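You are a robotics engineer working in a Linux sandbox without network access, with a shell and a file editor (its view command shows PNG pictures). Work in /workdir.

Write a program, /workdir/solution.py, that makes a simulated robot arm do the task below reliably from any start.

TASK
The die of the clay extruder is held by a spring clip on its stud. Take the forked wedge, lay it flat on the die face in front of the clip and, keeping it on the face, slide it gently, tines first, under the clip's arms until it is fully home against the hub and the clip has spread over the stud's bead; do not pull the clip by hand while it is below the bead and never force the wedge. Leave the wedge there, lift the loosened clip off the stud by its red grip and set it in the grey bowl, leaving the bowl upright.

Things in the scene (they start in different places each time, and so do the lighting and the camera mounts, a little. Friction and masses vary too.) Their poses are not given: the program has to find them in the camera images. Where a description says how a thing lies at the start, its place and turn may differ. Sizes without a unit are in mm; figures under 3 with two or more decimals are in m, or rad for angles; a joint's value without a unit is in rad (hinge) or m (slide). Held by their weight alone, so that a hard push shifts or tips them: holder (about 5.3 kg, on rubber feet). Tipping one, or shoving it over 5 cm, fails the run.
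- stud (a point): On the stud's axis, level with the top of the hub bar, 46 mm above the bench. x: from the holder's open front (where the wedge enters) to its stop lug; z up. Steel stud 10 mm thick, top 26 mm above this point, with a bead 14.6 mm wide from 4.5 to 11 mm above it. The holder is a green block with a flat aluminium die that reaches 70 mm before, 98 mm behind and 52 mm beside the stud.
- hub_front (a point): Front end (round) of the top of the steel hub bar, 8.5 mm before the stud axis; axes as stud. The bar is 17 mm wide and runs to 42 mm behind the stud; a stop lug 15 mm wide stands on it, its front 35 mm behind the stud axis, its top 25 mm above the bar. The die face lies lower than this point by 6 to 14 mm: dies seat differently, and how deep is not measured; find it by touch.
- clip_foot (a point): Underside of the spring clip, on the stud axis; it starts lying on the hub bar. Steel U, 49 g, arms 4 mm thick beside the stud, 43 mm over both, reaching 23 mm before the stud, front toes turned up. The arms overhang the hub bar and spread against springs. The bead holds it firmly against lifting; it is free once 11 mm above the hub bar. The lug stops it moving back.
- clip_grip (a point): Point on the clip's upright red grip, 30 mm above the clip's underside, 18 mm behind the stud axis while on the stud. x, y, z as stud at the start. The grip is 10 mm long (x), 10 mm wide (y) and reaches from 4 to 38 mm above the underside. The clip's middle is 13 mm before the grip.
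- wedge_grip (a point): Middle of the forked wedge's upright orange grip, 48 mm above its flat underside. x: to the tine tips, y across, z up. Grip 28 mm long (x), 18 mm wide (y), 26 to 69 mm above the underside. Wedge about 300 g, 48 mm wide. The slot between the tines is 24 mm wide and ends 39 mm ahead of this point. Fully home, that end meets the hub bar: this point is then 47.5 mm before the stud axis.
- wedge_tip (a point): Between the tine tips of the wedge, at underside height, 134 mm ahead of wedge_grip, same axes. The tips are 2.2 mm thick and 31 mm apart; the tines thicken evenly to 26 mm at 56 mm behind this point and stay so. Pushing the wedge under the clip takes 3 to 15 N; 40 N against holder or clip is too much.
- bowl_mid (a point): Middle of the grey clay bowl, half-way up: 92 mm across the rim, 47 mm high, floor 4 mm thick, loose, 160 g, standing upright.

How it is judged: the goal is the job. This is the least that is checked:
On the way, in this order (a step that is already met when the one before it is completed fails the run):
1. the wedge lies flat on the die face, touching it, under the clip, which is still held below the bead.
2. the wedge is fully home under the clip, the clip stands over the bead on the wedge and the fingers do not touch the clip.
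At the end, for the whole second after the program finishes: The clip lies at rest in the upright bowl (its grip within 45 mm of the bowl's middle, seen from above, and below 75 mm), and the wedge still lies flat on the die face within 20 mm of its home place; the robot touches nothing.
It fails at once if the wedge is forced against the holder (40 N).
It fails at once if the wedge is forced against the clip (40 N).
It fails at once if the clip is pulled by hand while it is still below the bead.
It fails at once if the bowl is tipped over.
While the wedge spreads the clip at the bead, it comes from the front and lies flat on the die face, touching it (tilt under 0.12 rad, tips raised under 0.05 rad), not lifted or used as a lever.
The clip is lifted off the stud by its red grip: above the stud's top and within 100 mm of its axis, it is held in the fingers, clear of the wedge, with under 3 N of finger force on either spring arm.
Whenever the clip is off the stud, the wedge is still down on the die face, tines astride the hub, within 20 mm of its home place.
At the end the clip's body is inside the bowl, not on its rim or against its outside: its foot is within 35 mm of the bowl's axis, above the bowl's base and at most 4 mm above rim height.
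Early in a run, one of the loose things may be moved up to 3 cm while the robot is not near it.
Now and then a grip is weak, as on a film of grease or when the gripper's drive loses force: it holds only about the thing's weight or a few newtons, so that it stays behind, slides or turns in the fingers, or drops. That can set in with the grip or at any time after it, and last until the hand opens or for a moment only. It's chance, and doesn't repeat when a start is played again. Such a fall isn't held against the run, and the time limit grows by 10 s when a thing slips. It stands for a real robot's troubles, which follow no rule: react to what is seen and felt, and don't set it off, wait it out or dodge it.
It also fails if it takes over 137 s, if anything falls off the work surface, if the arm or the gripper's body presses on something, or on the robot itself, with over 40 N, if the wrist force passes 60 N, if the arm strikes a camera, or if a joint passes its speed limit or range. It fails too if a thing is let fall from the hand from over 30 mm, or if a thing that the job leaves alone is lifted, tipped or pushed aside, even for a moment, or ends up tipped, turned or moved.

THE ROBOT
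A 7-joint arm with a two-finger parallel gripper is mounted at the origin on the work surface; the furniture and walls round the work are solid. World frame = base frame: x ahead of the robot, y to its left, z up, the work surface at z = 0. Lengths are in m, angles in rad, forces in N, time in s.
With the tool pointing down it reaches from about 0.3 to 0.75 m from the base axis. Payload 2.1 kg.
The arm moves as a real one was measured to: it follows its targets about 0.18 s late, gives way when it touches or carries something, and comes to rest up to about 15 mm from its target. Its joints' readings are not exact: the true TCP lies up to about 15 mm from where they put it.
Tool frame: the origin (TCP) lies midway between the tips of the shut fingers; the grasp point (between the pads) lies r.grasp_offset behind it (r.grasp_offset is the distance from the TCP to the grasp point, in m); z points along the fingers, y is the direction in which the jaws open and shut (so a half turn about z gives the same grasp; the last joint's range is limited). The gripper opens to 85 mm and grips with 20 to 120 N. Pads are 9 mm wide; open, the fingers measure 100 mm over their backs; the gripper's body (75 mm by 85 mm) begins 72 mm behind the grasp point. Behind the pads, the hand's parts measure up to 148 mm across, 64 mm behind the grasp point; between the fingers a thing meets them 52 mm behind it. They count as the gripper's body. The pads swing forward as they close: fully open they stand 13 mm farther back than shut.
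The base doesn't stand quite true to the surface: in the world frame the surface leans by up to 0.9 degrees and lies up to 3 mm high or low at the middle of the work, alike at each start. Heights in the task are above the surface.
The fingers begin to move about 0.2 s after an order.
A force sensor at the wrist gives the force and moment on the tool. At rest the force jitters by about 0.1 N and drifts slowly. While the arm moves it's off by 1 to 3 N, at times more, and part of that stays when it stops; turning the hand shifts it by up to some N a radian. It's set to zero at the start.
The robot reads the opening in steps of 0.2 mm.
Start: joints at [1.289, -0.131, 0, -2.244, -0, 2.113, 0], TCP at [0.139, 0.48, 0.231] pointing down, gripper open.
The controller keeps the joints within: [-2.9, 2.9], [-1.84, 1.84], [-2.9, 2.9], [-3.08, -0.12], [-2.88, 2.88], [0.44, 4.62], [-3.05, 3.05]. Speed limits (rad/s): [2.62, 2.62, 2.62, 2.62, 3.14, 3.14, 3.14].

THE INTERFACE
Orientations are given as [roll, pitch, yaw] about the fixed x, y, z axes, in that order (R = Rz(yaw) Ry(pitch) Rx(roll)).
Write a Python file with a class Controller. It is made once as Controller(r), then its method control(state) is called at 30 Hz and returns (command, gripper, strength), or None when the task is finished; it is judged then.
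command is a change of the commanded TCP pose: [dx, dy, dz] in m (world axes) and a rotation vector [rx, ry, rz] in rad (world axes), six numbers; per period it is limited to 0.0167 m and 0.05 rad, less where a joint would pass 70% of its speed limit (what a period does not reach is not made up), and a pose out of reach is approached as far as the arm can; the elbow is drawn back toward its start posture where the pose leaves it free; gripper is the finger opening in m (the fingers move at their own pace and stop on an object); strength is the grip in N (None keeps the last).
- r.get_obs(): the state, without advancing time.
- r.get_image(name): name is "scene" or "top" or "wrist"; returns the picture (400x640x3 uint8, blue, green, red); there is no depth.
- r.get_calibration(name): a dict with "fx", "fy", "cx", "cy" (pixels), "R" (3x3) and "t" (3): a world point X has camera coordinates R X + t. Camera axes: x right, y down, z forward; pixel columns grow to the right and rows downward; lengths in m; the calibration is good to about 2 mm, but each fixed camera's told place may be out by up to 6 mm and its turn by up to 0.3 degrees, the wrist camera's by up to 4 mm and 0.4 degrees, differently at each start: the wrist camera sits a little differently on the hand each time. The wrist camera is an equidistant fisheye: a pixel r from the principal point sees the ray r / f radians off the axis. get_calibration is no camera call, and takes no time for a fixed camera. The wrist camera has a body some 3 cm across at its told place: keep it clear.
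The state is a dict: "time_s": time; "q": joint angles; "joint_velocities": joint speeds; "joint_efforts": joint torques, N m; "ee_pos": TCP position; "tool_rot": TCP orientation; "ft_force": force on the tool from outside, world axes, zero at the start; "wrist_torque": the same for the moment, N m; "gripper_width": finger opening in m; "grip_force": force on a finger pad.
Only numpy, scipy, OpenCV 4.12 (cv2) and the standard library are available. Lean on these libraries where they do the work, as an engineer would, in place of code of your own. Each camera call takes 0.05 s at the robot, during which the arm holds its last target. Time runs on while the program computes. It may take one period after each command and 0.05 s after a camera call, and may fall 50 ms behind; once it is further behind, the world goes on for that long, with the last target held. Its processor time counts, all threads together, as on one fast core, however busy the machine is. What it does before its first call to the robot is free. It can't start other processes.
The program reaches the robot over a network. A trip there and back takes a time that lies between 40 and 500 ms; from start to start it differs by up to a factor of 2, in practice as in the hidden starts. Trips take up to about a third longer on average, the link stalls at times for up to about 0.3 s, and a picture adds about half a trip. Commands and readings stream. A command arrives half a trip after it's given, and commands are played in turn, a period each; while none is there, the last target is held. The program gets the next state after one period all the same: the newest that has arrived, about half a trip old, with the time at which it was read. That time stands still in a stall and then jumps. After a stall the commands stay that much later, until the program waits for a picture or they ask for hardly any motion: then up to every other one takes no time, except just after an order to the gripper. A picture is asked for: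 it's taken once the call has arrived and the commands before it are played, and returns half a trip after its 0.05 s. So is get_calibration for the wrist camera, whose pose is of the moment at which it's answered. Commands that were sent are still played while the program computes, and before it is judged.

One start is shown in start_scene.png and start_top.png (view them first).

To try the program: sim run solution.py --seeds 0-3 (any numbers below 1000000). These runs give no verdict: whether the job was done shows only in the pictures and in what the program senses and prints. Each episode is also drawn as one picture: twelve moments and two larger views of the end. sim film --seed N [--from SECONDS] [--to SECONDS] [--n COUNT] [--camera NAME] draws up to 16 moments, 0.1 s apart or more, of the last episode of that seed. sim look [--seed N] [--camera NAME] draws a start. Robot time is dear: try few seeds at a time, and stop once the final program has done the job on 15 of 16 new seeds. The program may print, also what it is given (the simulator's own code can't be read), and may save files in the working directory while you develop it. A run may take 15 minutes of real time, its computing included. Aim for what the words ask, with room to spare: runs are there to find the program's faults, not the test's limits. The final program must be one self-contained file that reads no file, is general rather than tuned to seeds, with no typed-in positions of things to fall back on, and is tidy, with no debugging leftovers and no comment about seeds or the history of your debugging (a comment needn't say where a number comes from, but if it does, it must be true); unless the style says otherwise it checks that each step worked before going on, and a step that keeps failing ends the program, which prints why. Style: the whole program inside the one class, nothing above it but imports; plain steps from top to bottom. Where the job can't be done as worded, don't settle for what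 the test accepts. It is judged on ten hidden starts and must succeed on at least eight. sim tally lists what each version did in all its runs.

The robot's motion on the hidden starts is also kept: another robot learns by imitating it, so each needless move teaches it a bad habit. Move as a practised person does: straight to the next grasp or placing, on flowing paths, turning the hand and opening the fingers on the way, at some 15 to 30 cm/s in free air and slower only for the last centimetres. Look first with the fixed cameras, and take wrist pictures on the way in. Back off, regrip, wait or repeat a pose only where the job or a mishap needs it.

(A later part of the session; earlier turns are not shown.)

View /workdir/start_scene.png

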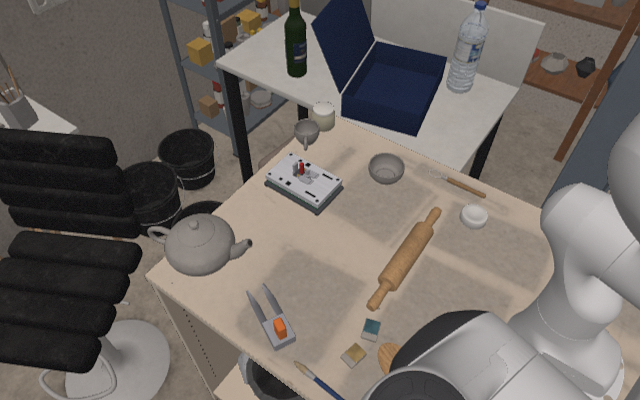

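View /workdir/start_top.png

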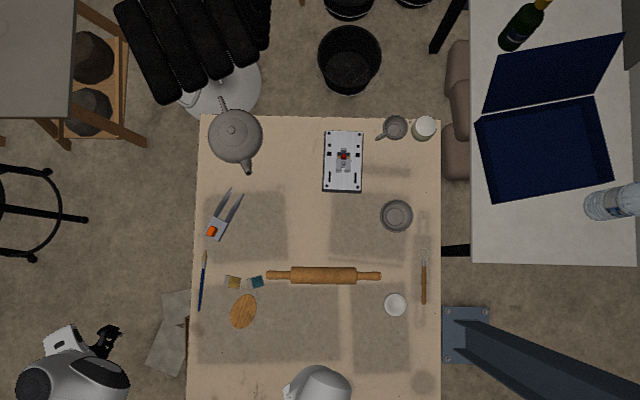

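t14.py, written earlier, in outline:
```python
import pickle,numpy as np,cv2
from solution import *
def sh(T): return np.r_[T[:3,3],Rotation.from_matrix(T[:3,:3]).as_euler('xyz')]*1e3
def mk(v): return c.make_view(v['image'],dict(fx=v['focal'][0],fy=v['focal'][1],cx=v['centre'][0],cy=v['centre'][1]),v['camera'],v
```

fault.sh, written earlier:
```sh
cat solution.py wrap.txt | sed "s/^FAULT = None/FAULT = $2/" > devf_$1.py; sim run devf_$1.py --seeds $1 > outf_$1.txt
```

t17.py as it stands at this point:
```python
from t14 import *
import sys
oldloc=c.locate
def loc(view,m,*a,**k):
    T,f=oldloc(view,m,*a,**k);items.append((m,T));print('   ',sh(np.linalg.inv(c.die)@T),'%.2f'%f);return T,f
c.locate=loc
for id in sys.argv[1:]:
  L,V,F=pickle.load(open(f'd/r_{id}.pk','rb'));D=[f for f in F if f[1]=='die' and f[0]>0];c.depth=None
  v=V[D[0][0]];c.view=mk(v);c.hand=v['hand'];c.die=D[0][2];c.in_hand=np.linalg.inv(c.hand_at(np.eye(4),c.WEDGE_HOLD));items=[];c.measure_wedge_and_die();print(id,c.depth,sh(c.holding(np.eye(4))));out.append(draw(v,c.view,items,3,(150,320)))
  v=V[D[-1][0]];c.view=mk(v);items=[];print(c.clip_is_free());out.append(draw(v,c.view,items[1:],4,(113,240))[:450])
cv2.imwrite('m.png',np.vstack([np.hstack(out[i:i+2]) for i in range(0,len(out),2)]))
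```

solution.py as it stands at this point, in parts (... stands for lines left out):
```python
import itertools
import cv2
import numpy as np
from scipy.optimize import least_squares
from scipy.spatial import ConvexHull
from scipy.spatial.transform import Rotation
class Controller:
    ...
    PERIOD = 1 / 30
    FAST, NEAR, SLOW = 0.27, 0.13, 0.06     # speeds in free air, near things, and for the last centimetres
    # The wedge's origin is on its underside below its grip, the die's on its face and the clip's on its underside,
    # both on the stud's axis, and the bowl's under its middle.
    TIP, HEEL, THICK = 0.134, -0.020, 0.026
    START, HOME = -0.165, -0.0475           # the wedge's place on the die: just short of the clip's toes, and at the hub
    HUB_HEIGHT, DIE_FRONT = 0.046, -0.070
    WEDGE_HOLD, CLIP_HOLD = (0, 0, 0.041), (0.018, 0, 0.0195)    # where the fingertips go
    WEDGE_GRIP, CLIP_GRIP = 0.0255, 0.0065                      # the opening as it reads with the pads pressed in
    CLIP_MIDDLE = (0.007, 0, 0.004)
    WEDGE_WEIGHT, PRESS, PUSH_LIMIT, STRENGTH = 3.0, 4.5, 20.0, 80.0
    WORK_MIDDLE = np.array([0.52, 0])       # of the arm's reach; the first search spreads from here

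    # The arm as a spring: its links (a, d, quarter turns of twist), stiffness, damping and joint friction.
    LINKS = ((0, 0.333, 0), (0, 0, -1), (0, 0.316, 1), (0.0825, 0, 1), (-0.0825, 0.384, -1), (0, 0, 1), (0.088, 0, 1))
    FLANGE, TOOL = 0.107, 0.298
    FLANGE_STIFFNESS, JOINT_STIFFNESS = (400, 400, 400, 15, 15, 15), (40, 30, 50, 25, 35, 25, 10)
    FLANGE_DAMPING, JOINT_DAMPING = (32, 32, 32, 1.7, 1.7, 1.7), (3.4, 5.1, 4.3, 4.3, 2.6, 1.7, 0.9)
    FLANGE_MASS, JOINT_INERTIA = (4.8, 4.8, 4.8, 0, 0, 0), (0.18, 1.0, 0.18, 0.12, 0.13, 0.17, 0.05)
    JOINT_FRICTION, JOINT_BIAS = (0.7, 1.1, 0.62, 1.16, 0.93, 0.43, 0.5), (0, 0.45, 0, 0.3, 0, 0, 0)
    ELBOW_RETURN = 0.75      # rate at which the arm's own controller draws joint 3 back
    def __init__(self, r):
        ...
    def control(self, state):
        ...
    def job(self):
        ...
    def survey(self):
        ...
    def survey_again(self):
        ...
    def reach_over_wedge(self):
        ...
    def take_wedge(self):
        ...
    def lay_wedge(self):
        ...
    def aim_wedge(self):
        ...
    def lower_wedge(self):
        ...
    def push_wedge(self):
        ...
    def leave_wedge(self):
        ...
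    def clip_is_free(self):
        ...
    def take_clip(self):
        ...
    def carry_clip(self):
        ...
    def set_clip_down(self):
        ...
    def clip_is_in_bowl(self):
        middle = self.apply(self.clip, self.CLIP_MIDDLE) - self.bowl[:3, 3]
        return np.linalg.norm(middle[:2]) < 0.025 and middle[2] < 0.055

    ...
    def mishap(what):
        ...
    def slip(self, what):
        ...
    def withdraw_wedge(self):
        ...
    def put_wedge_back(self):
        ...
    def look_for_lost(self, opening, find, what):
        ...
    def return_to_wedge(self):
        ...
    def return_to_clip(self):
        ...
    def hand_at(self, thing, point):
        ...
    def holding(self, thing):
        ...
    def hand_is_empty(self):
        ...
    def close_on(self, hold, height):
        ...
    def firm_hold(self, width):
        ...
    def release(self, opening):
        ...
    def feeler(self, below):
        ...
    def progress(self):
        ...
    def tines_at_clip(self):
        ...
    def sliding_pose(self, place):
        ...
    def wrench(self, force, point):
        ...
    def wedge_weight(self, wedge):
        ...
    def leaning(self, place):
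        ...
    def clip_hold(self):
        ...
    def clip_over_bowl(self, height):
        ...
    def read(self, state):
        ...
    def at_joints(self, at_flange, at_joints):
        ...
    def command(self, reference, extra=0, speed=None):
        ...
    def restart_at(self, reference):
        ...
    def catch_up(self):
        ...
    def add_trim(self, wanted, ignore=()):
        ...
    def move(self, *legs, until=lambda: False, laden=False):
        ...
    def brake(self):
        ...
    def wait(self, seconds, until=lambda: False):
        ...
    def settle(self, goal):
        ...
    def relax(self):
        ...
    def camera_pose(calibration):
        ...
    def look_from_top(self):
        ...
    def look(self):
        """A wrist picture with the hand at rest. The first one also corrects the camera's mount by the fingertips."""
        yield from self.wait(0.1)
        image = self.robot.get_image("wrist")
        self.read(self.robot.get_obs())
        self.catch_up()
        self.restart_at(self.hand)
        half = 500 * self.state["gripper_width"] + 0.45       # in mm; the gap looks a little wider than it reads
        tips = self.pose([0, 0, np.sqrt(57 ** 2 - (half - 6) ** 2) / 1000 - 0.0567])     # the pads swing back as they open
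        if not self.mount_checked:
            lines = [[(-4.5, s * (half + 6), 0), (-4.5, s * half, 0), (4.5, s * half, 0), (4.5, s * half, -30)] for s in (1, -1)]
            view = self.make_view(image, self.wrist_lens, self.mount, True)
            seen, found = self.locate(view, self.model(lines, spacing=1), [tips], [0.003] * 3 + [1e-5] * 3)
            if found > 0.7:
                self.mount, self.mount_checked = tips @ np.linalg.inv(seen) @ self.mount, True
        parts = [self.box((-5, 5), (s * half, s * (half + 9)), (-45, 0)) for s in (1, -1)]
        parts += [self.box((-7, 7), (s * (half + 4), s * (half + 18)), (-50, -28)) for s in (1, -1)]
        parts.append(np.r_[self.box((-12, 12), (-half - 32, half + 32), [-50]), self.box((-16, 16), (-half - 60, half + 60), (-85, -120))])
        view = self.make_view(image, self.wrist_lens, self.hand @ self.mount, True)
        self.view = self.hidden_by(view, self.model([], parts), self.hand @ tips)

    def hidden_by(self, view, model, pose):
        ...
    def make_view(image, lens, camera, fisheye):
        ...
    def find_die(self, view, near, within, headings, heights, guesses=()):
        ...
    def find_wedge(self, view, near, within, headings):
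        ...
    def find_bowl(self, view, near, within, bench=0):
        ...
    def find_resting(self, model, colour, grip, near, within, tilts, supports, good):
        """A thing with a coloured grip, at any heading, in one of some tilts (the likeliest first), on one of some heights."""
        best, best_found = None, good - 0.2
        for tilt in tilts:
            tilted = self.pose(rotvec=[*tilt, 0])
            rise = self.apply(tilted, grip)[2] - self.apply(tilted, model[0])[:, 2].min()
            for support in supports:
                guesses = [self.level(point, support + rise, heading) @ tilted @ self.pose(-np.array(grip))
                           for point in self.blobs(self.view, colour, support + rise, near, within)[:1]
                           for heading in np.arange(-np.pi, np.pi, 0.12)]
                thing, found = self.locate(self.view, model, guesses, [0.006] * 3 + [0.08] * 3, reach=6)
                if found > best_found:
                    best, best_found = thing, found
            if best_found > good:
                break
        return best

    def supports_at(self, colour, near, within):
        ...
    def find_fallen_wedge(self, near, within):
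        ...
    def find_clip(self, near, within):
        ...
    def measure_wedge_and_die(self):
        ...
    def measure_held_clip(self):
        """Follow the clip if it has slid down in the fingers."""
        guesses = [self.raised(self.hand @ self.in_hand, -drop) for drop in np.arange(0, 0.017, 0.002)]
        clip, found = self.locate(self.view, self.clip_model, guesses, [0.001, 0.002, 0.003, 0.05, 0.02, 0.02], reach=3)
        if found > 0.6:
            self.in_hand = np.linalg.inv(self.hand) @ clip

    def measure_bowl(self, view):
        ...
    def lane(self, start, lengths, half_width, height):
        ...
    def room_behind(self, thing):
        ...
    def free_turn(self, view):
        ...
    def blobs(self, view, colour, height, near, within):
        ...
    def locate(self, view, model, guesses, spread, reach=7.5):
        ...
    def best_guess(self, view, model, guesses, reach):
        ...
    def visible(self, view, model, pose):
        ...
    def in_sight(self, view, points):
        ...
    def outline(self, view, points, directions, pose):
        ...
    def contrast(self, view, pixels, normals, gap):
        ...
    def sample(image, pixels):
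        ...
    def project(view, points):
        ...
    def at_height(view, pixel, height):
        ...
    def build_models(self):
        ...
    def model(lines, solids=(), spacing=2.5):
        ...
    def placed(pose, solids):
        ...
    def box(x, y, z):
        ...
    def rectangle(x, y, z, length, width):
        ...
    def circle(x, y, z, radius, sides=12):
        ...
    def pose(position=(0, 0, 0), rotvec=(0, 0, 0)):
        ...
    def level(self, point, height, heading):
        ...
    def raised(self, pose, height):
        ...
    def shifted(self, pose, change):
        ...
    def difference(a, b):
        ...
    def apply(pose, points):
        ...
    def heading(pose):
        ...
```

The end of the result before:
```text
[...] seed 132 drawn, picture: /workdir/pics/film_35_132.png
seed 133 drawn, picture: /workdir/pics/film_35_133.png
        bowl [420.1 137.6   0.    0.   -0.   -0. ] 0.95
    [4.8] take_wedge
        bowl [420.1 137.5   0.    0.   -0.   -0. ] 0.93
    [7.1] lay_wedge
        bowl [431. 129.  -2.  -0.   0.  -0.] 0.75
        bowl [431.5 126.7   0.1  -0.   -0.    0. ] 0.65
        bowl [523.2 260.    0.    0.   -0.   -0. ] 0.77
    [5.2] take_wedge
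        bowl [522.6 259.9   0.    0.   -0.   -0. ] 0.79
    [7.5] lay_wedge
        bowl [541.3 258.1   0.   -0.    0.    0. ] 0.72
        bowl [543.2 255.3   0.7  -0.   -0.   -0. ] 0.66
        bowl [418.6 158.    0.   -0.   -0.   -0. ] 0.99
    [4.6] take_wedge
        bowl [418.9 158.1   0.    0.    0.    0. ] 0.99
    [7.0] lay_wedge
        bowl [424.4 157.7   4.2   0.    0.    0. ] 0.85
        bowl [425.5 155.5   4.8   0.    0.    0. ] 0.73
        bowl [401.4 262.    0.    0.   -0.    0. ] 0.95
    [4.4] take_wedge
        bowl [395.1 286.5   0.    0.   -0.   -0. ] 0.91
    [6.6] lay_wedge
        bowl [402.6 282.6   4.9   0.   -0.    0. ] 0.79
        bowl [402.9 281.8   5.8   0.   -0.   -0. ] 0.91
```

```bash
cd /workdir && python3 - <<'E'
w=open('wrap.txt').read()
w=w.replace("WEDGE_HOLD))*1e3; return x","WEDGE_HOLD))*1e3; s.nm=getattr(s,'nm',0)+1; return x and not(FAULT and FAULT[2]=='badhold' and s.nm==FAULT[1])")
open('wrap.txt','w').write(w)
E
sh fault.sh 134 "('none',2,'badhold')"; sh fault.sh 135 "('carry_clip',0.7,'drop')"; cat outf_134.txt outf_135.txt | cut -c1-150
```

```text
seed 134: ran (44.72 s, 1.16 s of it while the program computed)
  peaks (forces smoothed over 0.04 s; joint_speed as a share of its limit): {'wrist_N': 14.27, 'joint_speed': 0.34}
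  printed:
        die [538.1 -14.2  36.    0.    0.  169.6] 0.95
        wedge [ 377.6 -225.9    0.    -0.     0.  -311.8] 0.94
        bowl [484.3 226.    0.    0.   -0.   -0. ] 0.84
    [0.0] reach_over_wedge
        fingers [-2.5  2.1  0.1  0.   0.   0. ] 1.00
        wedge [ 385.2 -229.9    9.2   -6.4   -2.5 -292.8] 0.82
    [4.9] take_wedge
        bowl [493.3 204.1   0.    0.   -0.   -0. ] 0.81
    [7.2] lay_wedge
        wedge [356.5 -41.3  82.3 -10.8  -3.2 168.3] 0.77
        die [548.6 -13.3  48.1 -24.  -12.  160.4] 0.94
        clip [548.6 -13.4  56.1 -24.  -12.  160.1] 0.79
        wedge [385.2 -39.4  45.8 -21.   -6.7 156.6] 0.75
        die [548.3 -10.9  47.7 -26.2 -10.1 162. ] 0.95
    [11.9] put_wedge_back
    Mishap: the wedge had slid or turned in the fingers
    [16.6] return_to_wedge
        wedge [ 387.6 -233.7   15.9   74.7   32.5 -291.3] 0.73
    [19.6] take_wedge
    [22.7] lay_wedge
        wedge [367.8 -37.8  80.1 -79.6  -2.  164. ] 0.71
        die [548.4 -12.6  47.9 -29.6 -11.1 159.5] 0.96
        wedge [386.5 -38.8  45.4 -38.4 -16.4 154. ] 0.75
        die [548.1 -11.8  47.  -23.4  -7.7 160.5] 0.96
    [27.3] push_wedge
    [31.9] leave_wedge
        die [548.3 -11.7  44.  -19.1  -9.  157.9] 0.95
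        wedge [-48.4   0.9   0.    0.1  -0.1  -4.7] 0.80
        clip [ 0.7  0.2 26.2  1.4  6.1 -4.2] 0.89
    [34.5] take_clip
    [36.5] carry_clip
        clip [492.3 202.5  76.8 -13.9   2.8 556.4] 0.93
        bowl [505.8 213.    0.7   0.    0.    0. ] 0.73
    [39.4] set_clip_down
        bowl [506.8 210.4   0.9   0.   -0.   -0. ] 0.70
        clip [499.5 209.1  29.3   6.2  12.3 551. ] 0.92
        clip [498.7 210.5  23.4  10.5  -2.4 555. ] 0.90
    Done: the clip is in the bowl.
    PUSH beadF 12.9 pitch -21..32 |y| 1.5 tipz -3.0..4.4 end -47.5 bowlF 6.1 turn 0.41
    inhand [-1.3 -3.5  5.1 74.1  7.  -9.6]
    log 538_-14 room 0.20200000000000015 depth 0.008020823940594085 t 42.3917
seed 134 drawn, picture: /workdir/pics/film_36_134.png
1 run
seed 135: ran (47.15 s, 2.48 s of it while the program computed)
  peaks (forces smoothed over 0.04 s; joint_speed as a share of its limit): {'wrist_N': 14.69, 'joint_speed': 0.28}
  printed:
        die [544.2   7.   36.    0.    0.  297.1] 0.96
        wedge [ 458.1  310.    -0.     0.     0.  -374.6] 0.89
        bowl [ 455.5 -247.     0.    -0.    -0.     0. ] 0.98
    [0.0] reach_over_wedge
        fingers [ 0.   0.7  0.5 -0.   0.  -0. ] 1.00
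        wedge [ 474.1  318.9    4.8    6.5  -13.5 -408.1] 0.86
    [3.8] take_wedge
        bowl [ 455.3 -245.5    0.    -0.    -0.     0. ] 0.93
    [6.2] lay_wedge
        wedge [368.4 -44.9  78.3 -10.4  -1.7 296. ] 0.88
        die [558.    9.   45.7 -21.7 -18.5 291.8] 0.97
        clip [558.    8.8  53.7 -21.6 -18.6 286.7] 0.83
        wedge [401.  -37.4  44.3 -26.3 -14.6 292.2] 0.84
        die [556.6   7.8  45.4 -24.6 -15.7 290.7] 0.98
    [11.8] push_wedge
    [16.3] leave_wedge
        die [555.9   6.   42.6 -25.7 -16.  288.2] 0.96
        wedge [-48.6  -0.2  -0.    0.   -0.1   0.4] 0.84
        clip [ 0.7  0.4 26.1  2.9  6.6 12.3] 0.85
    [18.8] take_clip
    [20.9] carry_clip
    Mishap: the clip slipped out on the way
    [22.8] return_to_clip
        clip [ 578.7  -98.1   29.1 2012.8 -172.   619.9] 0.98
        clip [ 580.   -96.5   28.7 2011.1   -9.9  652.1] 0.99
    [27.4] take_clip
       settle 1.58 s [ 1.5 -1.7 -0.6 -2.9  0.4  5.4]
    [31.5] carry_clip
        clip [ 452.1 -239.6   94.4 1975.2    3.7  256.5] 0.63
        bowl [ 464.7 -251.     1.     0.    -0.    -0. ] 0.82
    [35.0] set_clip_down
        bowl [ 476.6 -260.6    2.5   -0.     0.    -0. ] 0.84
        clip [  490.1  -259.7    31.8    14.2    62.2 -1138.2] 0.65
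        clip [  488.5  -253.6     4.2    35.2   162.4 -1133.7] 0.53
        clip [  485.2  -247.8    40.5    -7.8   282.4 -1190.4] 0.53
        clip [  483.5  -243.9    21.1   -29.    311.  -1217.3] 0.53
        clip [ 496.5 -273.7   33.3  -16.1 -340.  1964.8] 0.66
        clip [ 494.5 -268.8   10.6  -12.4 -318.3 2054.4] 0.54
        clip [ 471.9 -264.1   33.5  200.5   14.6  385.9] 0.66
        clip [ 466.4 -254.3    4.1  336.2   34.2  388.1] 0.46
        clip [ 482.7 -287.7   41.4 -466.8    4.5  444.8] 0.58
        clip [ 481.9 -283.7   11.  -400.8  -76.2  254.9] 0.49
        clip [ 469.  -257.2   59.5 1953.7   -9.8  420.3] 0.88
        clip [ 466.5 -249.4   38.9 1948.6   -9.4  388.9] 0.83
    [38.8] take_clip
       settle 0.68 s [ 0.4 -2.5 -2.6 -0.6  0.5  5.5]
    Mishap: the fingers got no firm hold
    [42.5] return_to_clip
        clip [  491.5  -255.2     6.6     8.1    68.  -1190.3] 0.61
        clip [  488.4  -250.9    45.1    20.9   436.  -1112.3] 0.64
        clip [  486.9  -246.1    23.9    32.5   424.6 -1117. ] 0.62
        clip [  498.8  -273.7    43.4   -19.8  -478.5 -1191.7] 0.64
        clip [  494.4  -265.3    19.8   -25.   -454.4 -1153.6] 0.67
        clip [ 474.8 -251.5   51.8 1999.9  -30.5  206.4] 0.79
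        clip [ 473.  -247.1   34.4 1943.1  -24.6  209.3] 0.79
    Done: the clip is in the bowl.
    PUSH beadF 13.2 pitch -10..29 |y| 2.0 tipz -1.6..1.3 end -48.8 bowlF 2.8 turn 0.01
    inhand [-0.3 -0.9 -0.5 12.3 -1.2 -5.6]
    log 544_7 room 0.21200000000000016 depth 0.007982472236944309 t 44.125
seed 135 drawn, picture: /workdir/pics/film_37_135.png
1 run
```

```bash
cd /workdir && python3 - <<'E'
import pickle,numpy as np,cv2
out=[]
for id,ix in(('544_7',(-4,-3,-2,-1)),('538_-14',(6,7))):
  L,V,F=pickle.load(open(f'd/r_{id}.pk','rb'))
  for i in ix:
    i%=len(V);v=V[i];fs=[f for f in F if f[0]==i];z=3;o=cv2.resize(v['image'],None,fx=z,fy=z,interpolation=cv2.INTER_CUBIC)
    for n in('clip','bowl','wedge'):
        g=[f for f in fs if f[1]==n]
        if g:
            for u in max(g,key=lambda f:f[3])[4]: cv2.circle(o,tuple(np.round((u+.5)*z-.5).astype(int)),1,(0,255,0),-1)
    out.append(cv2.putText(o[300:950,500:1300].copy(),'%.1f'%v['t'],(5,30),0,1,(0,0,255),2))
cv2.imwrite('m.png',np.vstack([np.hstack(out[i:i+2]) for i in range(0,len(out),2)]))
np.set_printoptions(precision=1,suppress=True,linewidth=200)
L,V,F=pickle.load(open('d/r_544_7.pk','rb'))
for l in L[::5]:
    st=l['st']
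    if 34<st['time_s']<43: print('%.2f %s'%(st['time_s'],l['phase'][:8]),l['hand'][:3,3]*1e3,(l['hand']@l['inh'])[:3,3]*1e3,st['ft_force'],'%.1f %.0f'%(st['gripper_width']*1e3,st['grip_force']))
E
```

View /workdir/m.png

```text
34.08 carry_cl [ 525.7 -214.5  141.9] [ 498.3 -196.9  158.7] [0.2 0.7 0.3] 4.5 80
34.23 set_clip [ 481.  -263.8   86.2] [ 452.1 -239.6   94.4] [-0.6 -0.2 -0.2] 4.5 80
35.17 set_clip [ 481.  -263.8   86.2] [ 452.1 -239.6   94.4] [ 0.  -0.1 -0.3] 4.5 80
35.38 set_clip [ 481.  -263.9   86.2] [ 452.1 -239.7   94.4] [-0.1  0.2 -0.7] 4.5 80
35.52 set_clip [ 481.  -263.8   86.2] [ 452.1 -239.6   94.4] [ 0.   0.1 -0.5] 4.5 80
35.72 set_clip [ 481.  -263.9   85.8] [ 452.1 -239.7   94. ] [-0.3  0.2 -0.3] 4.5 80
35.88 set_clip [ 483.8 -266.6   78.9] [ 454.8 -242.5   87.1] [0.3 0.1 1. ] 4.5 80
36.05 set_clip [ 485.3 -271.1   61.5] [ 456.2 -247.2   69.8] [ 0.8 -0.6 -0.1] 4.5 80
36.21 set_clip [ 485.2 -271.6   49. ] [ 456.1 -247.7   57.3] [-0.2  0.1 -0.2] 4.5 81
36.38 set_clip [ 486.  -272.3   46. ] [ 456.9 -248.4   54.1] [-0.6  0.4  1.1] 4.5 81
36.53 relax [ 486.4 -272.8   43.4] [ 457.2 -248.8   51.6] [-0.7  0.4  1.3] 4.5 81
36.71 set_clip [ 486.6 -273.2   39.4] [ 457.5 -249.2   47.4] [-0.2  0.2  1.2] 4.5 81
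36.87 set_clip [ 487.2 -273.2   38.2] [ 458.  -249.2   46.2] [-0.2  0.1  1.7] 4.5 81
37.03 set_clip [ 487.2 -273.    38.1] [ 458.1 -249.1   46.1] [-0.1  0.1  1.8] 4.5 81
37.20 set_clip [ 487.5 -273.1   38.6] [ 458.4 -249.    46.6] [-0.6  0.2  0.1] 4.5 81
37.38 set_clip [ 488.4 -272.    40.7] [ 459.3 -247.9   48.7] [-1.   0.5  0.7] 9.3 11
37.54 set_clip [ 488.7 -272.    42.4] [ 459.5 -248.    50.3] [-0.5  0.  -0.2] 28.0 0
37.68 set_clip [ 488.1 -271.6   43.6] [ 459.  -247.5   51.6] [ 0.3 -0.5 -0.9] 28.0 0
37.88 set_clip [ 487.6 -270.5   57.5] [ 458.5 -246.5   65.5] [-0.4  0.3 -1. ] 28.0 0
38.06 set_clip [ 487.3 -270.1   82.7] [ 458.2 -246.1   90.7] [0.9 0.3 0.6] 28.0 0
39.67 take_cli [ 486.3 -269.9  113.7] [ 461.  -248.4  128.5] [-0.  -0.1 -0.1] 28.0 0
39.79 take_cli [ 486.3 -270.   113.7] [ 460.9 -248.5  128.5] [ 0.1 -0.  -0.5] 28.0 0
40.00 take_cli [ 486.3 -269.9  113.6] [ 461.  -248.4  128.5] [ 0.1  0.  -0.3] 28.0 0
40.17 take_cli [ 486.5 -269.7  113.6] [ 461.1 -248.2  128.5] [-0.1 -0.2 -0.2] 28.0 0
40.33 take_cli [ 487.1 -268.5  112.6] [ 461.6 -247.1  127.5] [-0.3  0.2  0.7] 28.0 0
40.49 take_cli [ 489.1 -268.3  103.5] [ 463.1 -247.5  118.5] [-0.3 -0.1  0.5] 28.0 0
40.67 take_cli [ 492.8 -269.9   84.8] [ 465.8 -250.6   99.9] [-0.4 -0.6 -0.5] 28.0 0
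40.83 take_cli [ 494.8 -271.1   71.2] [ 467.2 -252.7   86.4] [ 0.3  0.5 -0. ] 28.0 0
41.02 settle [ 495.5 -271.9   58.7] [ 467.7 -253.8   73.8] [0.2 0.2 0. ] 28.0 0
41.17 settle [ 496.  -272.3   50.9] [ 468.2 -254.2   65.9] [-0.6  0.3  1.5] 28.0 1
41.35 settle [ 496.3 -272.7   47.1] [ 468.5 -254.5   62.1] [-0.4  0.1  1.4] 28.0 1
41.52 settle [ 496.4 -272.7   47.1] [ 468.6 -254.6   62.1] [-0.5  0.3  1.5] 28.0 1
41.67 take_cli [ 496.4 -272.7   47.1] [ 468.6 -254.5   62.1] [-0.5  0.2  1.5] 28.0 1
41.84 take_cli [ 496.4 -272.7   47.1] [ 468.6 -254.6   62.1] [-0.5  0.3  1.8] 28.0 1
42.02 take_cli [ 496.5 -272.7   47.1] [ 468.7 -254.6   62.1] [-0.5  0.3  1.5] 28.0 1
42.18 take_cli [ 496.4 -272.7   47.1] [ 468.7 -254.6   62.1] [-0.6  0.2  1.7] 28.0 1
42.33 take_cli [ 496.4 -272.7   47.1] [ 468.6 -254.6   62.1] [-0.8  0.7  1.6] 22.0 1
42.52 return_t [ 496.4 -272.8   47.1] [ 468.6 -254.6   62.1] [-0.3  0.2 -0.1] 0.2 4
42.68 return_t [ 496.4 -272.8   47.1] [ 468.6 -254.6   62.1] [-0.5  0.2 -0.2] 0.2 4
42.83 return_t [ 496.4 -272.7   47.1] [ 468.6 -254.6   62.1] [-0.3  0.1 -0.1] 0.2 4
42.96 return_t [ 496.4 -272.7   47. ] [ 468.6 -254.6   62.1] [-0.4  0.2 -0.2] 0.2 4
```

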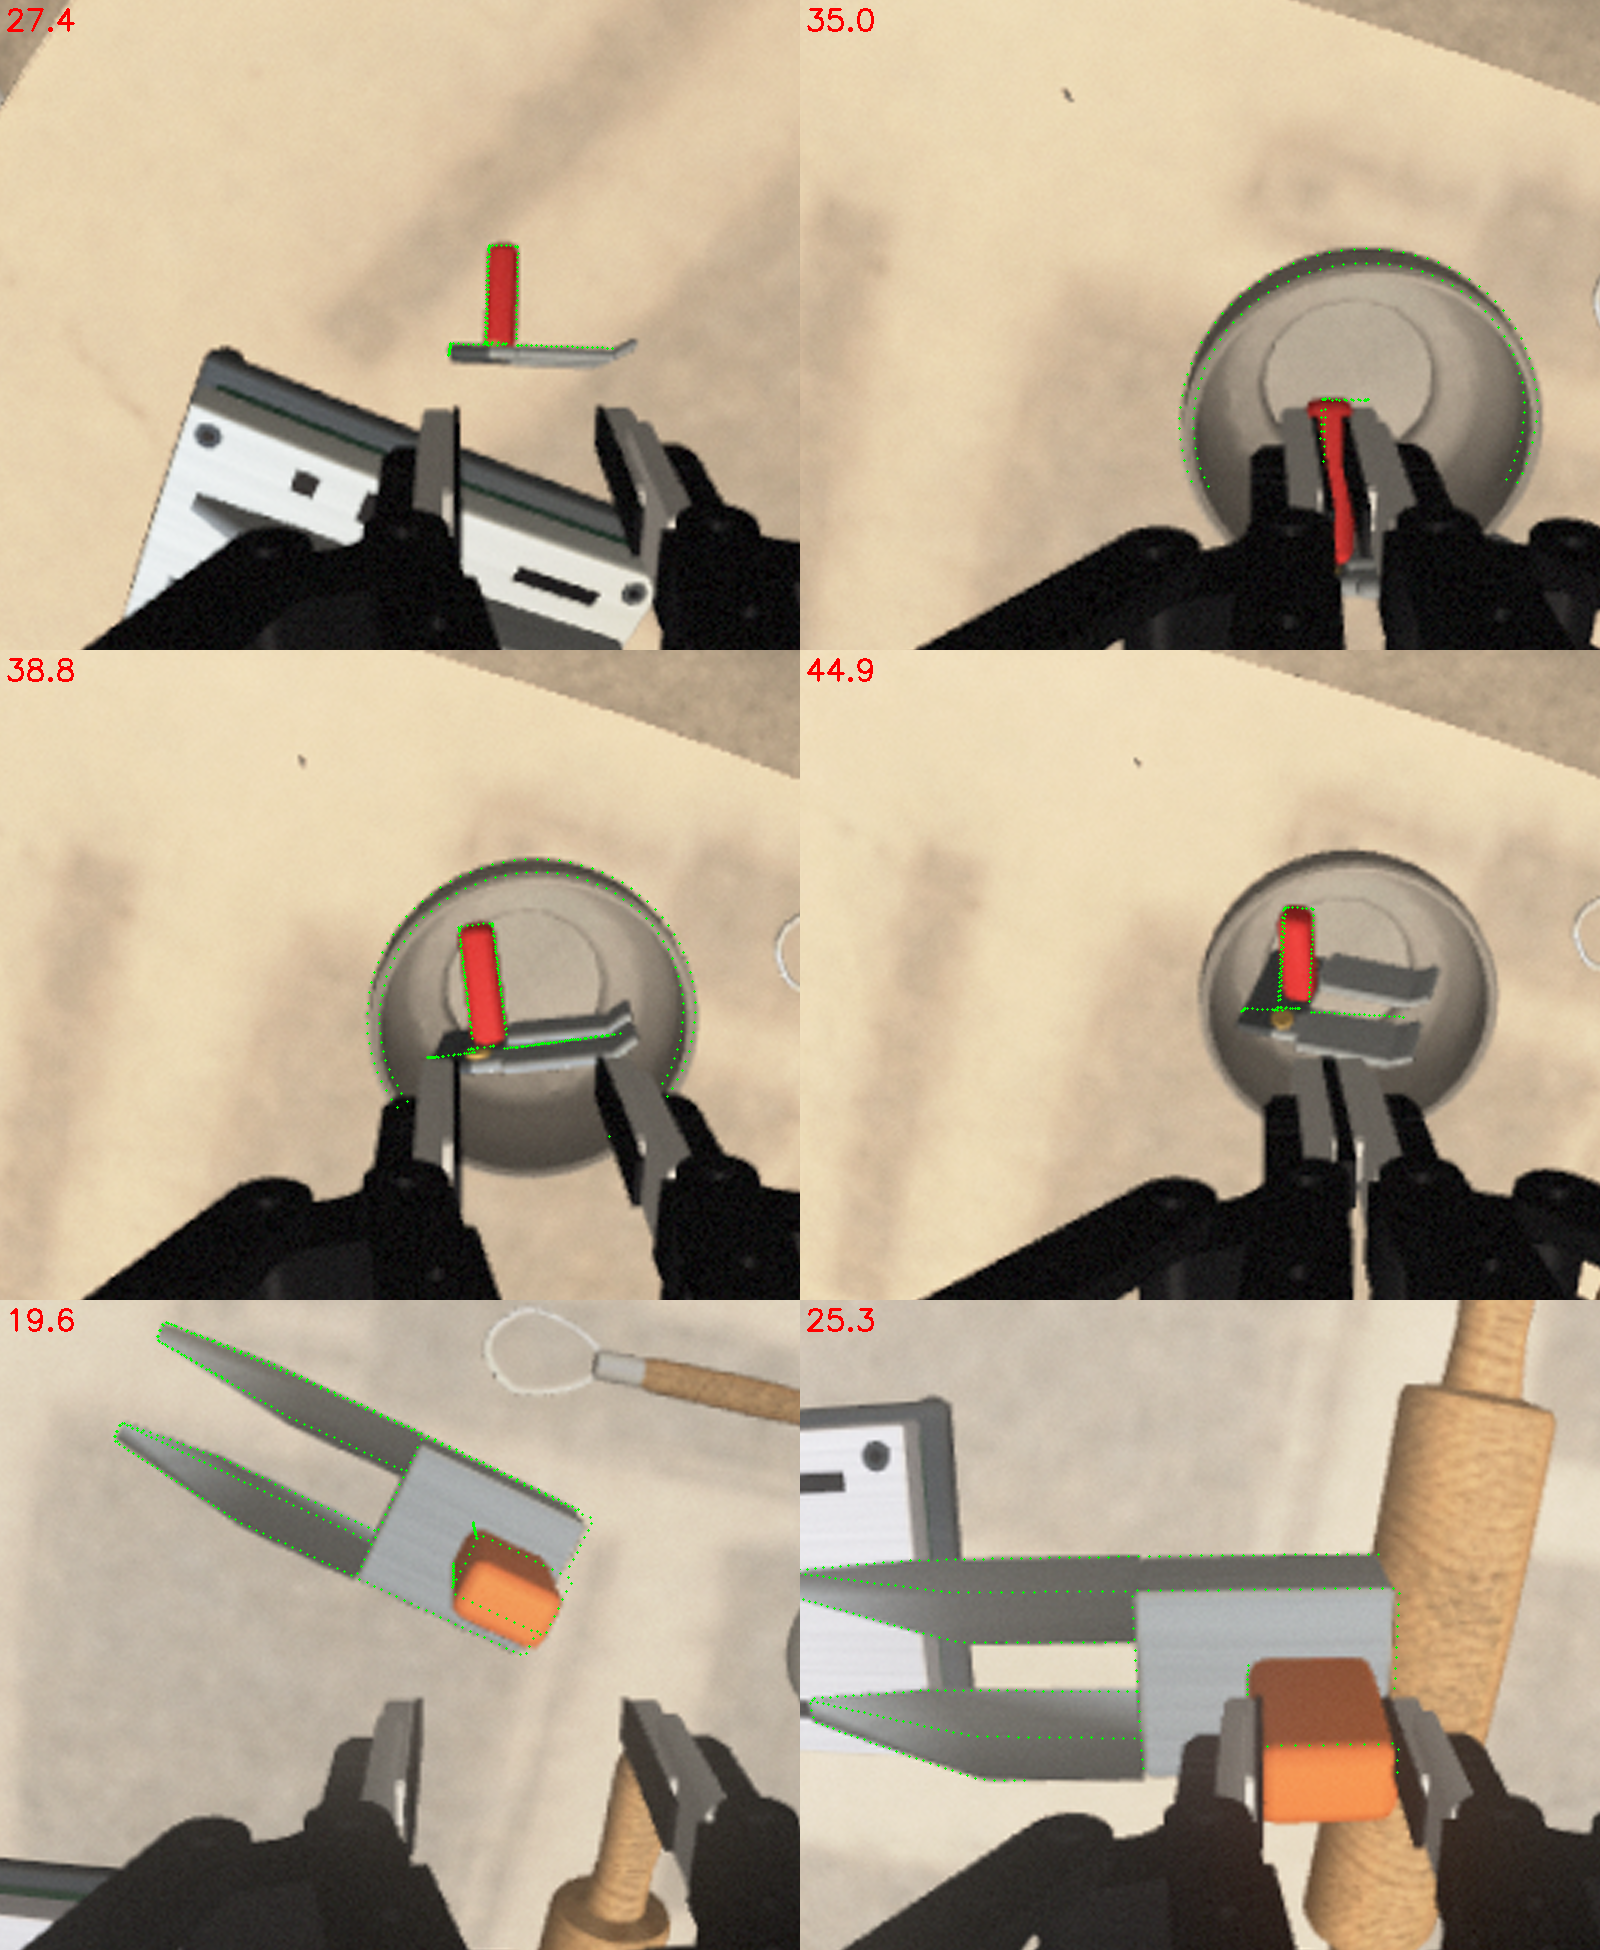

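```bash
cd /workdir && python3 - <<'E'
s=open('solution.py').read()
def rep(a,b,n=1):
    global s
    assert s.count(a)==n,a
    s=s.replace(a,b)
rep("CLIP_MIDDLE = (0.007, 0, 0.004)","CLIP_MIDDLE = (0.007, 0, 0.013)")
rep('''        middle = self.apply(self.clip, self.CLIP_MIDDLE) - self.bowl[:3, 3]
        return np.linalg.norm(middle[:2]) < 0.025 and middle[2] < 0.055
''','''        """The clip is too small to lie across the rim: if it is near the bowl's axis, it is inside."""
        return np.linalg.norm(self.apply(self.clip, self.CLIP_MIDDLE)[:2] - self.bowl[:2, 3]) < 0.022
''')
rep("guesses, [0.006] * 3 + [0.08] * 3, reach=6)","guesses, [0.006] * 3 + [0.08 if any(tilt) else 0.02] * 2 + [0.08], reach=6)")
rep('''        if found > 0.6:
            self.in_hand''','''        if found > 0.7:
            self.in_hand''')
open('solution.py','w').write(s)
E
cat > t26.py <<'E'
from t14 import *
import glob,time
np.set_printoptions(linewidth=200)
for f in sorted(glob.glob('d/r_*.pk')):
    L,V,F=pickle.load(open(f,'rb'));D=[x for x in F if x[1]=='die'];B=[x for x in F if x[1]=='bowl']
    o=c.locate
    for i,v in enumerate(V):
        k=[l for l in L if l['st']['time_s']<v['t']-1e-6]
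        if not k or not v['fisheye']:continue
        k=k[-1];fo=[];c.view=mk(v);c.die=k['die'];c.bowl=B[-1][2];c.bench=[x for x in F if x[1]=='wedge' and x[0]>0][0][2][2,3]
        c.locate=lambda *a,**k:(lambda r:(fo.append(round(float(r[1]),2)),r)[1])(o(*a,**k))
        if i==len(V)-1 and len(B)>1:
            c.bench=c.bowl[2,3];c.clip=c.find_clip(c.bowl[:3,3],.12);print(f,'clip',(c.apply(c.clip,c.CLIP_MIDDLE)-c.bowl[:3,3])*1e3,sh(c.clip)[3:5],c.clip_is_in_bowl(),fo)
        elif i and any(x[0]==i and x[1]=='wedge' for x in F) and not any(x[0]==i and x[1]=='die' for x in F) and v['t']>7:
            w=c.find_fallen_wedge(v['hand'][:3,3],.4);print(f,'    WEDGE %.1f'%v['t'],sh(w),fo)
        c.locate=o
E
python3 t26.py
```

```text
d/r_479_-79.pk clip [ 1.1  2.4 38.1] [ 7.7 51.9] True [0.86, 0.81]
d/r_490_1.pk clip [ 0.   1.8 35.9] [-2.  15.3] True [0.96, 0.94]
d/r_512_38.pk clip [ 0.9  2.3 36.5] [-15.2   2.1] True [0.94, 0.89]
d/r_514_92.pk clip [ 0.6  2.2 42. ] [-1.3 11.4] True [0.94, 0.79]
d/r_515_74.pk clip [ 8.8  1.  46.1] [-2.5 11.4] True [0.92, 0.86]
d/r_522_-57.pk clip [-0.5  1.7 36.2] [-8.9 10.7] True [0.98, 0.97]
d/r_531_-72.pk clip [11.8 -5.8 24.9] [  -2.9 -422.1] True [0.52, 0.52, 0.47, 0.5, 0.5, 0.67, 0.55, 0.47, 0.54, 0.56, 0.61, 0.51, 0.62, 0.51, 0.54, 0.51]
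d/r_532_23.pk clip [ 0.1  2.6 36.6] [-35.4  18.4] True [0.94, 0.89]
d/r_538_-14.pk     WEDGE 19.6 [ 388.1 -232.9    9.4  -11.1   -9.6 -300.2] [0.71, 0.81]
d/r_538_-14.pk clip [-1.3  2.7 40.1] [5.2 7. ] True [0.91, 0.9]
d/r_544_7.pk clip [ 7.4 -0.6 42.4] [1987.   -26.5] True [0.47, 0.54, 0.64, 0.6, 0.65, 0.65, 0.51, 0.57, 0.66, 0.56, 0.81, 0.78]
d/r_547_-98.pk clip [ 0.   2.3 35.9] [ 1.3 20.1] True [0.93, 0.87]
d/r_549_-90.pk clip [-0.6  1.7 38.7] [-17.4  16.2] True [0.96, 0.96]
d/r_551_-31.pk     WEDGE 14.6 [ 412.2    0.9   13.2   -1.2 -388.8 -296.3] [0.44, 0.82]
d/r_551_-31.pk     WEDGE 16.5 [ 411.6   10.1   15.3   24.3 -394.1 -304.4] [0.29, 0.51, 0.81]
d/r_551_-31.pk     WEDGE 33.4 [ 505.9  -29.7   47.1   -4.6   -8.  -290.2] [0.37, 0.73]
d/r_551_-31.pk clip [ 0.4  3.3 34.1] [-38.6  90.7] True [0.9, 0.79]
d/r_551_-62.pk clip [-0.5  1.7 41.9] [ 7.6 13.9] True [0.98, 0.94]
d/r_559_10.pk clip [-0.3  2.4 38.3] [ 6.7 16.8] True [0.93, 0.92]
d/r_560_12.pk clip [ 0.7  1.9 37.1] [-46.3  50.2] True [0.93, 0.85]
d/r_567_64.pk clip [ 1.5  1.8 39.9] [-3.   3.7] True [0.92, 0.89]
d/r_569_54.pk clip [-2.4  2.9 24.2] [-30.4 491.6] True [0.7, 0.51, 0.95, 0.96]
d/r_572_54.pk clip [-0.7  2.3 37.4] [-29.5  24. ] True [0.88, 0.87]
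d/r_581_-61.pk clip [ 0.8  2.  36.2] [-5.1 12.7] True [0.95, 0.92]
d/r_582_87.pk clip [-2.   2.7 34.5] [-10.7   4.3] True [0.95, 0.96]
d/r_588_-20.pk clip [-0.3  1.9 41.2] [-7.  11.3] True [0.84, 0.72]
d/r_588_65.pk clip [ 1.5  0.3 37.9] [-19.1  16. ] True [0.99, 0.94]
d/r_592_-1.pk clip [ 1.1  1.9 41.1] [ 3.3 11.8] True [0.96, 0.91]
d/r_592_54.pk     WEDGE 11.4 [ 425.   -76.1   13.3  -15.4   -4.9 -400. ] [0.87]
d/r_592_54.pk     WEDGE 13.3 [ 423.3  -78.1    9.6   -6.2   -5.  -396.4] [0.86]
d/r_592_54.pk clip [-2.5 -0.8 32.9] [ 13.3 498.5] True [0.65, 0.54, 0.88, 0.88]
d/r_596_-30.pk clip [ 0.3  1.1 38.9] [-14.9  17.5] True [0.96, 0.89]
d/r_597_30.pk     WEDGE 9.8 [ 414.6  181.3   24.9  136.2  174.  -784.5] [0.67, 0.35, 0.51, 0.73]
d/r_597_30.pk     WEDGE 12.2 [ 413.3  183.     4.2    5.1  -13.1 -812.1] [0.87]
d/r_597_30.pk clip [ 1.4  2.6 37.8] [18.4 45.7] True [0.92, 0.9]
d/r_604_80.pk clip [ 6.5  3.  42. ] [ 9.4 25. ] True [0.96, 0.93]
d/r_605_-29.pk clip [ 1.9  1.2 36.9] [-9.  13.8] True [0.96, 0.91]
d/r_622_-44.pk clip [-0.1  2.4 35. ] [-0.2 69.5] True [0.9, 0.87]
```

```bash
cd /workdir && python3 - <<'E'
from t14 import *
L,V,F=pickle.load(open('d/r_531_-72.pk','rb'));v=V[-1];c.view=mk(v);B=[x for x in F if x[1]=='bowl'];c.bowl=B[-1][2];c.bench=c.bowl[2,3];c.die=L[-1]['die']
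print([(sh(f[2]),f[3]) for f in F if f[0]==len(V)-1],c.blobs(c.view,'red',.05,c.bowl[:3,3],.12))
T=c.find_clip(c.bowl[:3,3],.12);cv2.imwrite('m.png',draw(v,c.view,[(c.clip_model,T),(c.bowl_model,c.bowl)],5))
E
```

View /workdir/m.png

```text
[(array([ 426.5, -218.1,    4.5,    0. ,    0. ,    0. ]), np.float64(0.8111111111111111)), (array([  453.5,  -215.1,    28.7,   -35.5,    16.7, -1897.8]), np.float64(0.5454545454545454)), (array([  446.6,  -201.8,    -2.6,    -8.5,   -28.3, -1466.8]), np.float64(0.5478260869565217)), (array([  441.9,  -203.6,    40.6,   126. ,   402.1, -1193.5]), np.float64(0.5178571428571429)), (array([  446.2,  -200.4,    14.1,    45.1,   327.3, -1432.1]), np.float64(0.5511111111111111)), (array([ 440.4, -225.1,   35. ,   77. , -433.9, -619. ]), np.float64(0.5169082125603864)), (array([ 437.7, -223. ,   11. ,   -6.3, -438.7, -191.8]), np.float64(0.6428571428571429)), (array([  456.6,  -212. ,    35.4,   336.3,    39.8, -1837.4]), np.float64(0.5502392344497608)), (array([  450.1,  -209. ,    14.7,   395.1,     4. , -1371.3]), np.float64(0.4583333333333333)), (array([ 432.9, -242. ,   38.8, -333.8,   13.1,  243.8]), np.float64(0.5094339622641509)), (array([ 426.4, -242.5,    5.2, -409. ,  -28.5,  372.7]), np.float64(0.5345622119815668)), (array([  462.5,  -249.3,    55.9,  1924.6,   -44.2, -2962.7]), np.float64(0.6292134831460674)), (array([ 414.1, -220. ,   26.5, 2061.3,  113.2, 1044.9]), np.float64(0.5555555555555556)), (array([  449.6,  -256. ,    54.8, -1927.2,   -59.7,   845.8]), np.float64(0.6133333333333333)), (array([  449.1,  -246.8,    24.4, -1930.3,   -89.5,   983.5]), np.float64(0.5733333333333334)), (array([  450.8,  -242.7,    62.5,  3029.2,  1294.8, -1213.8]), np.float64(0.6)), (array([  440. ,  -234.9,    38.7,  2995. ,  1306.3, -1527.2]), np.float64(0.7142857142857143))] [array([ 0.4, -0.2,  0. ])]
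```

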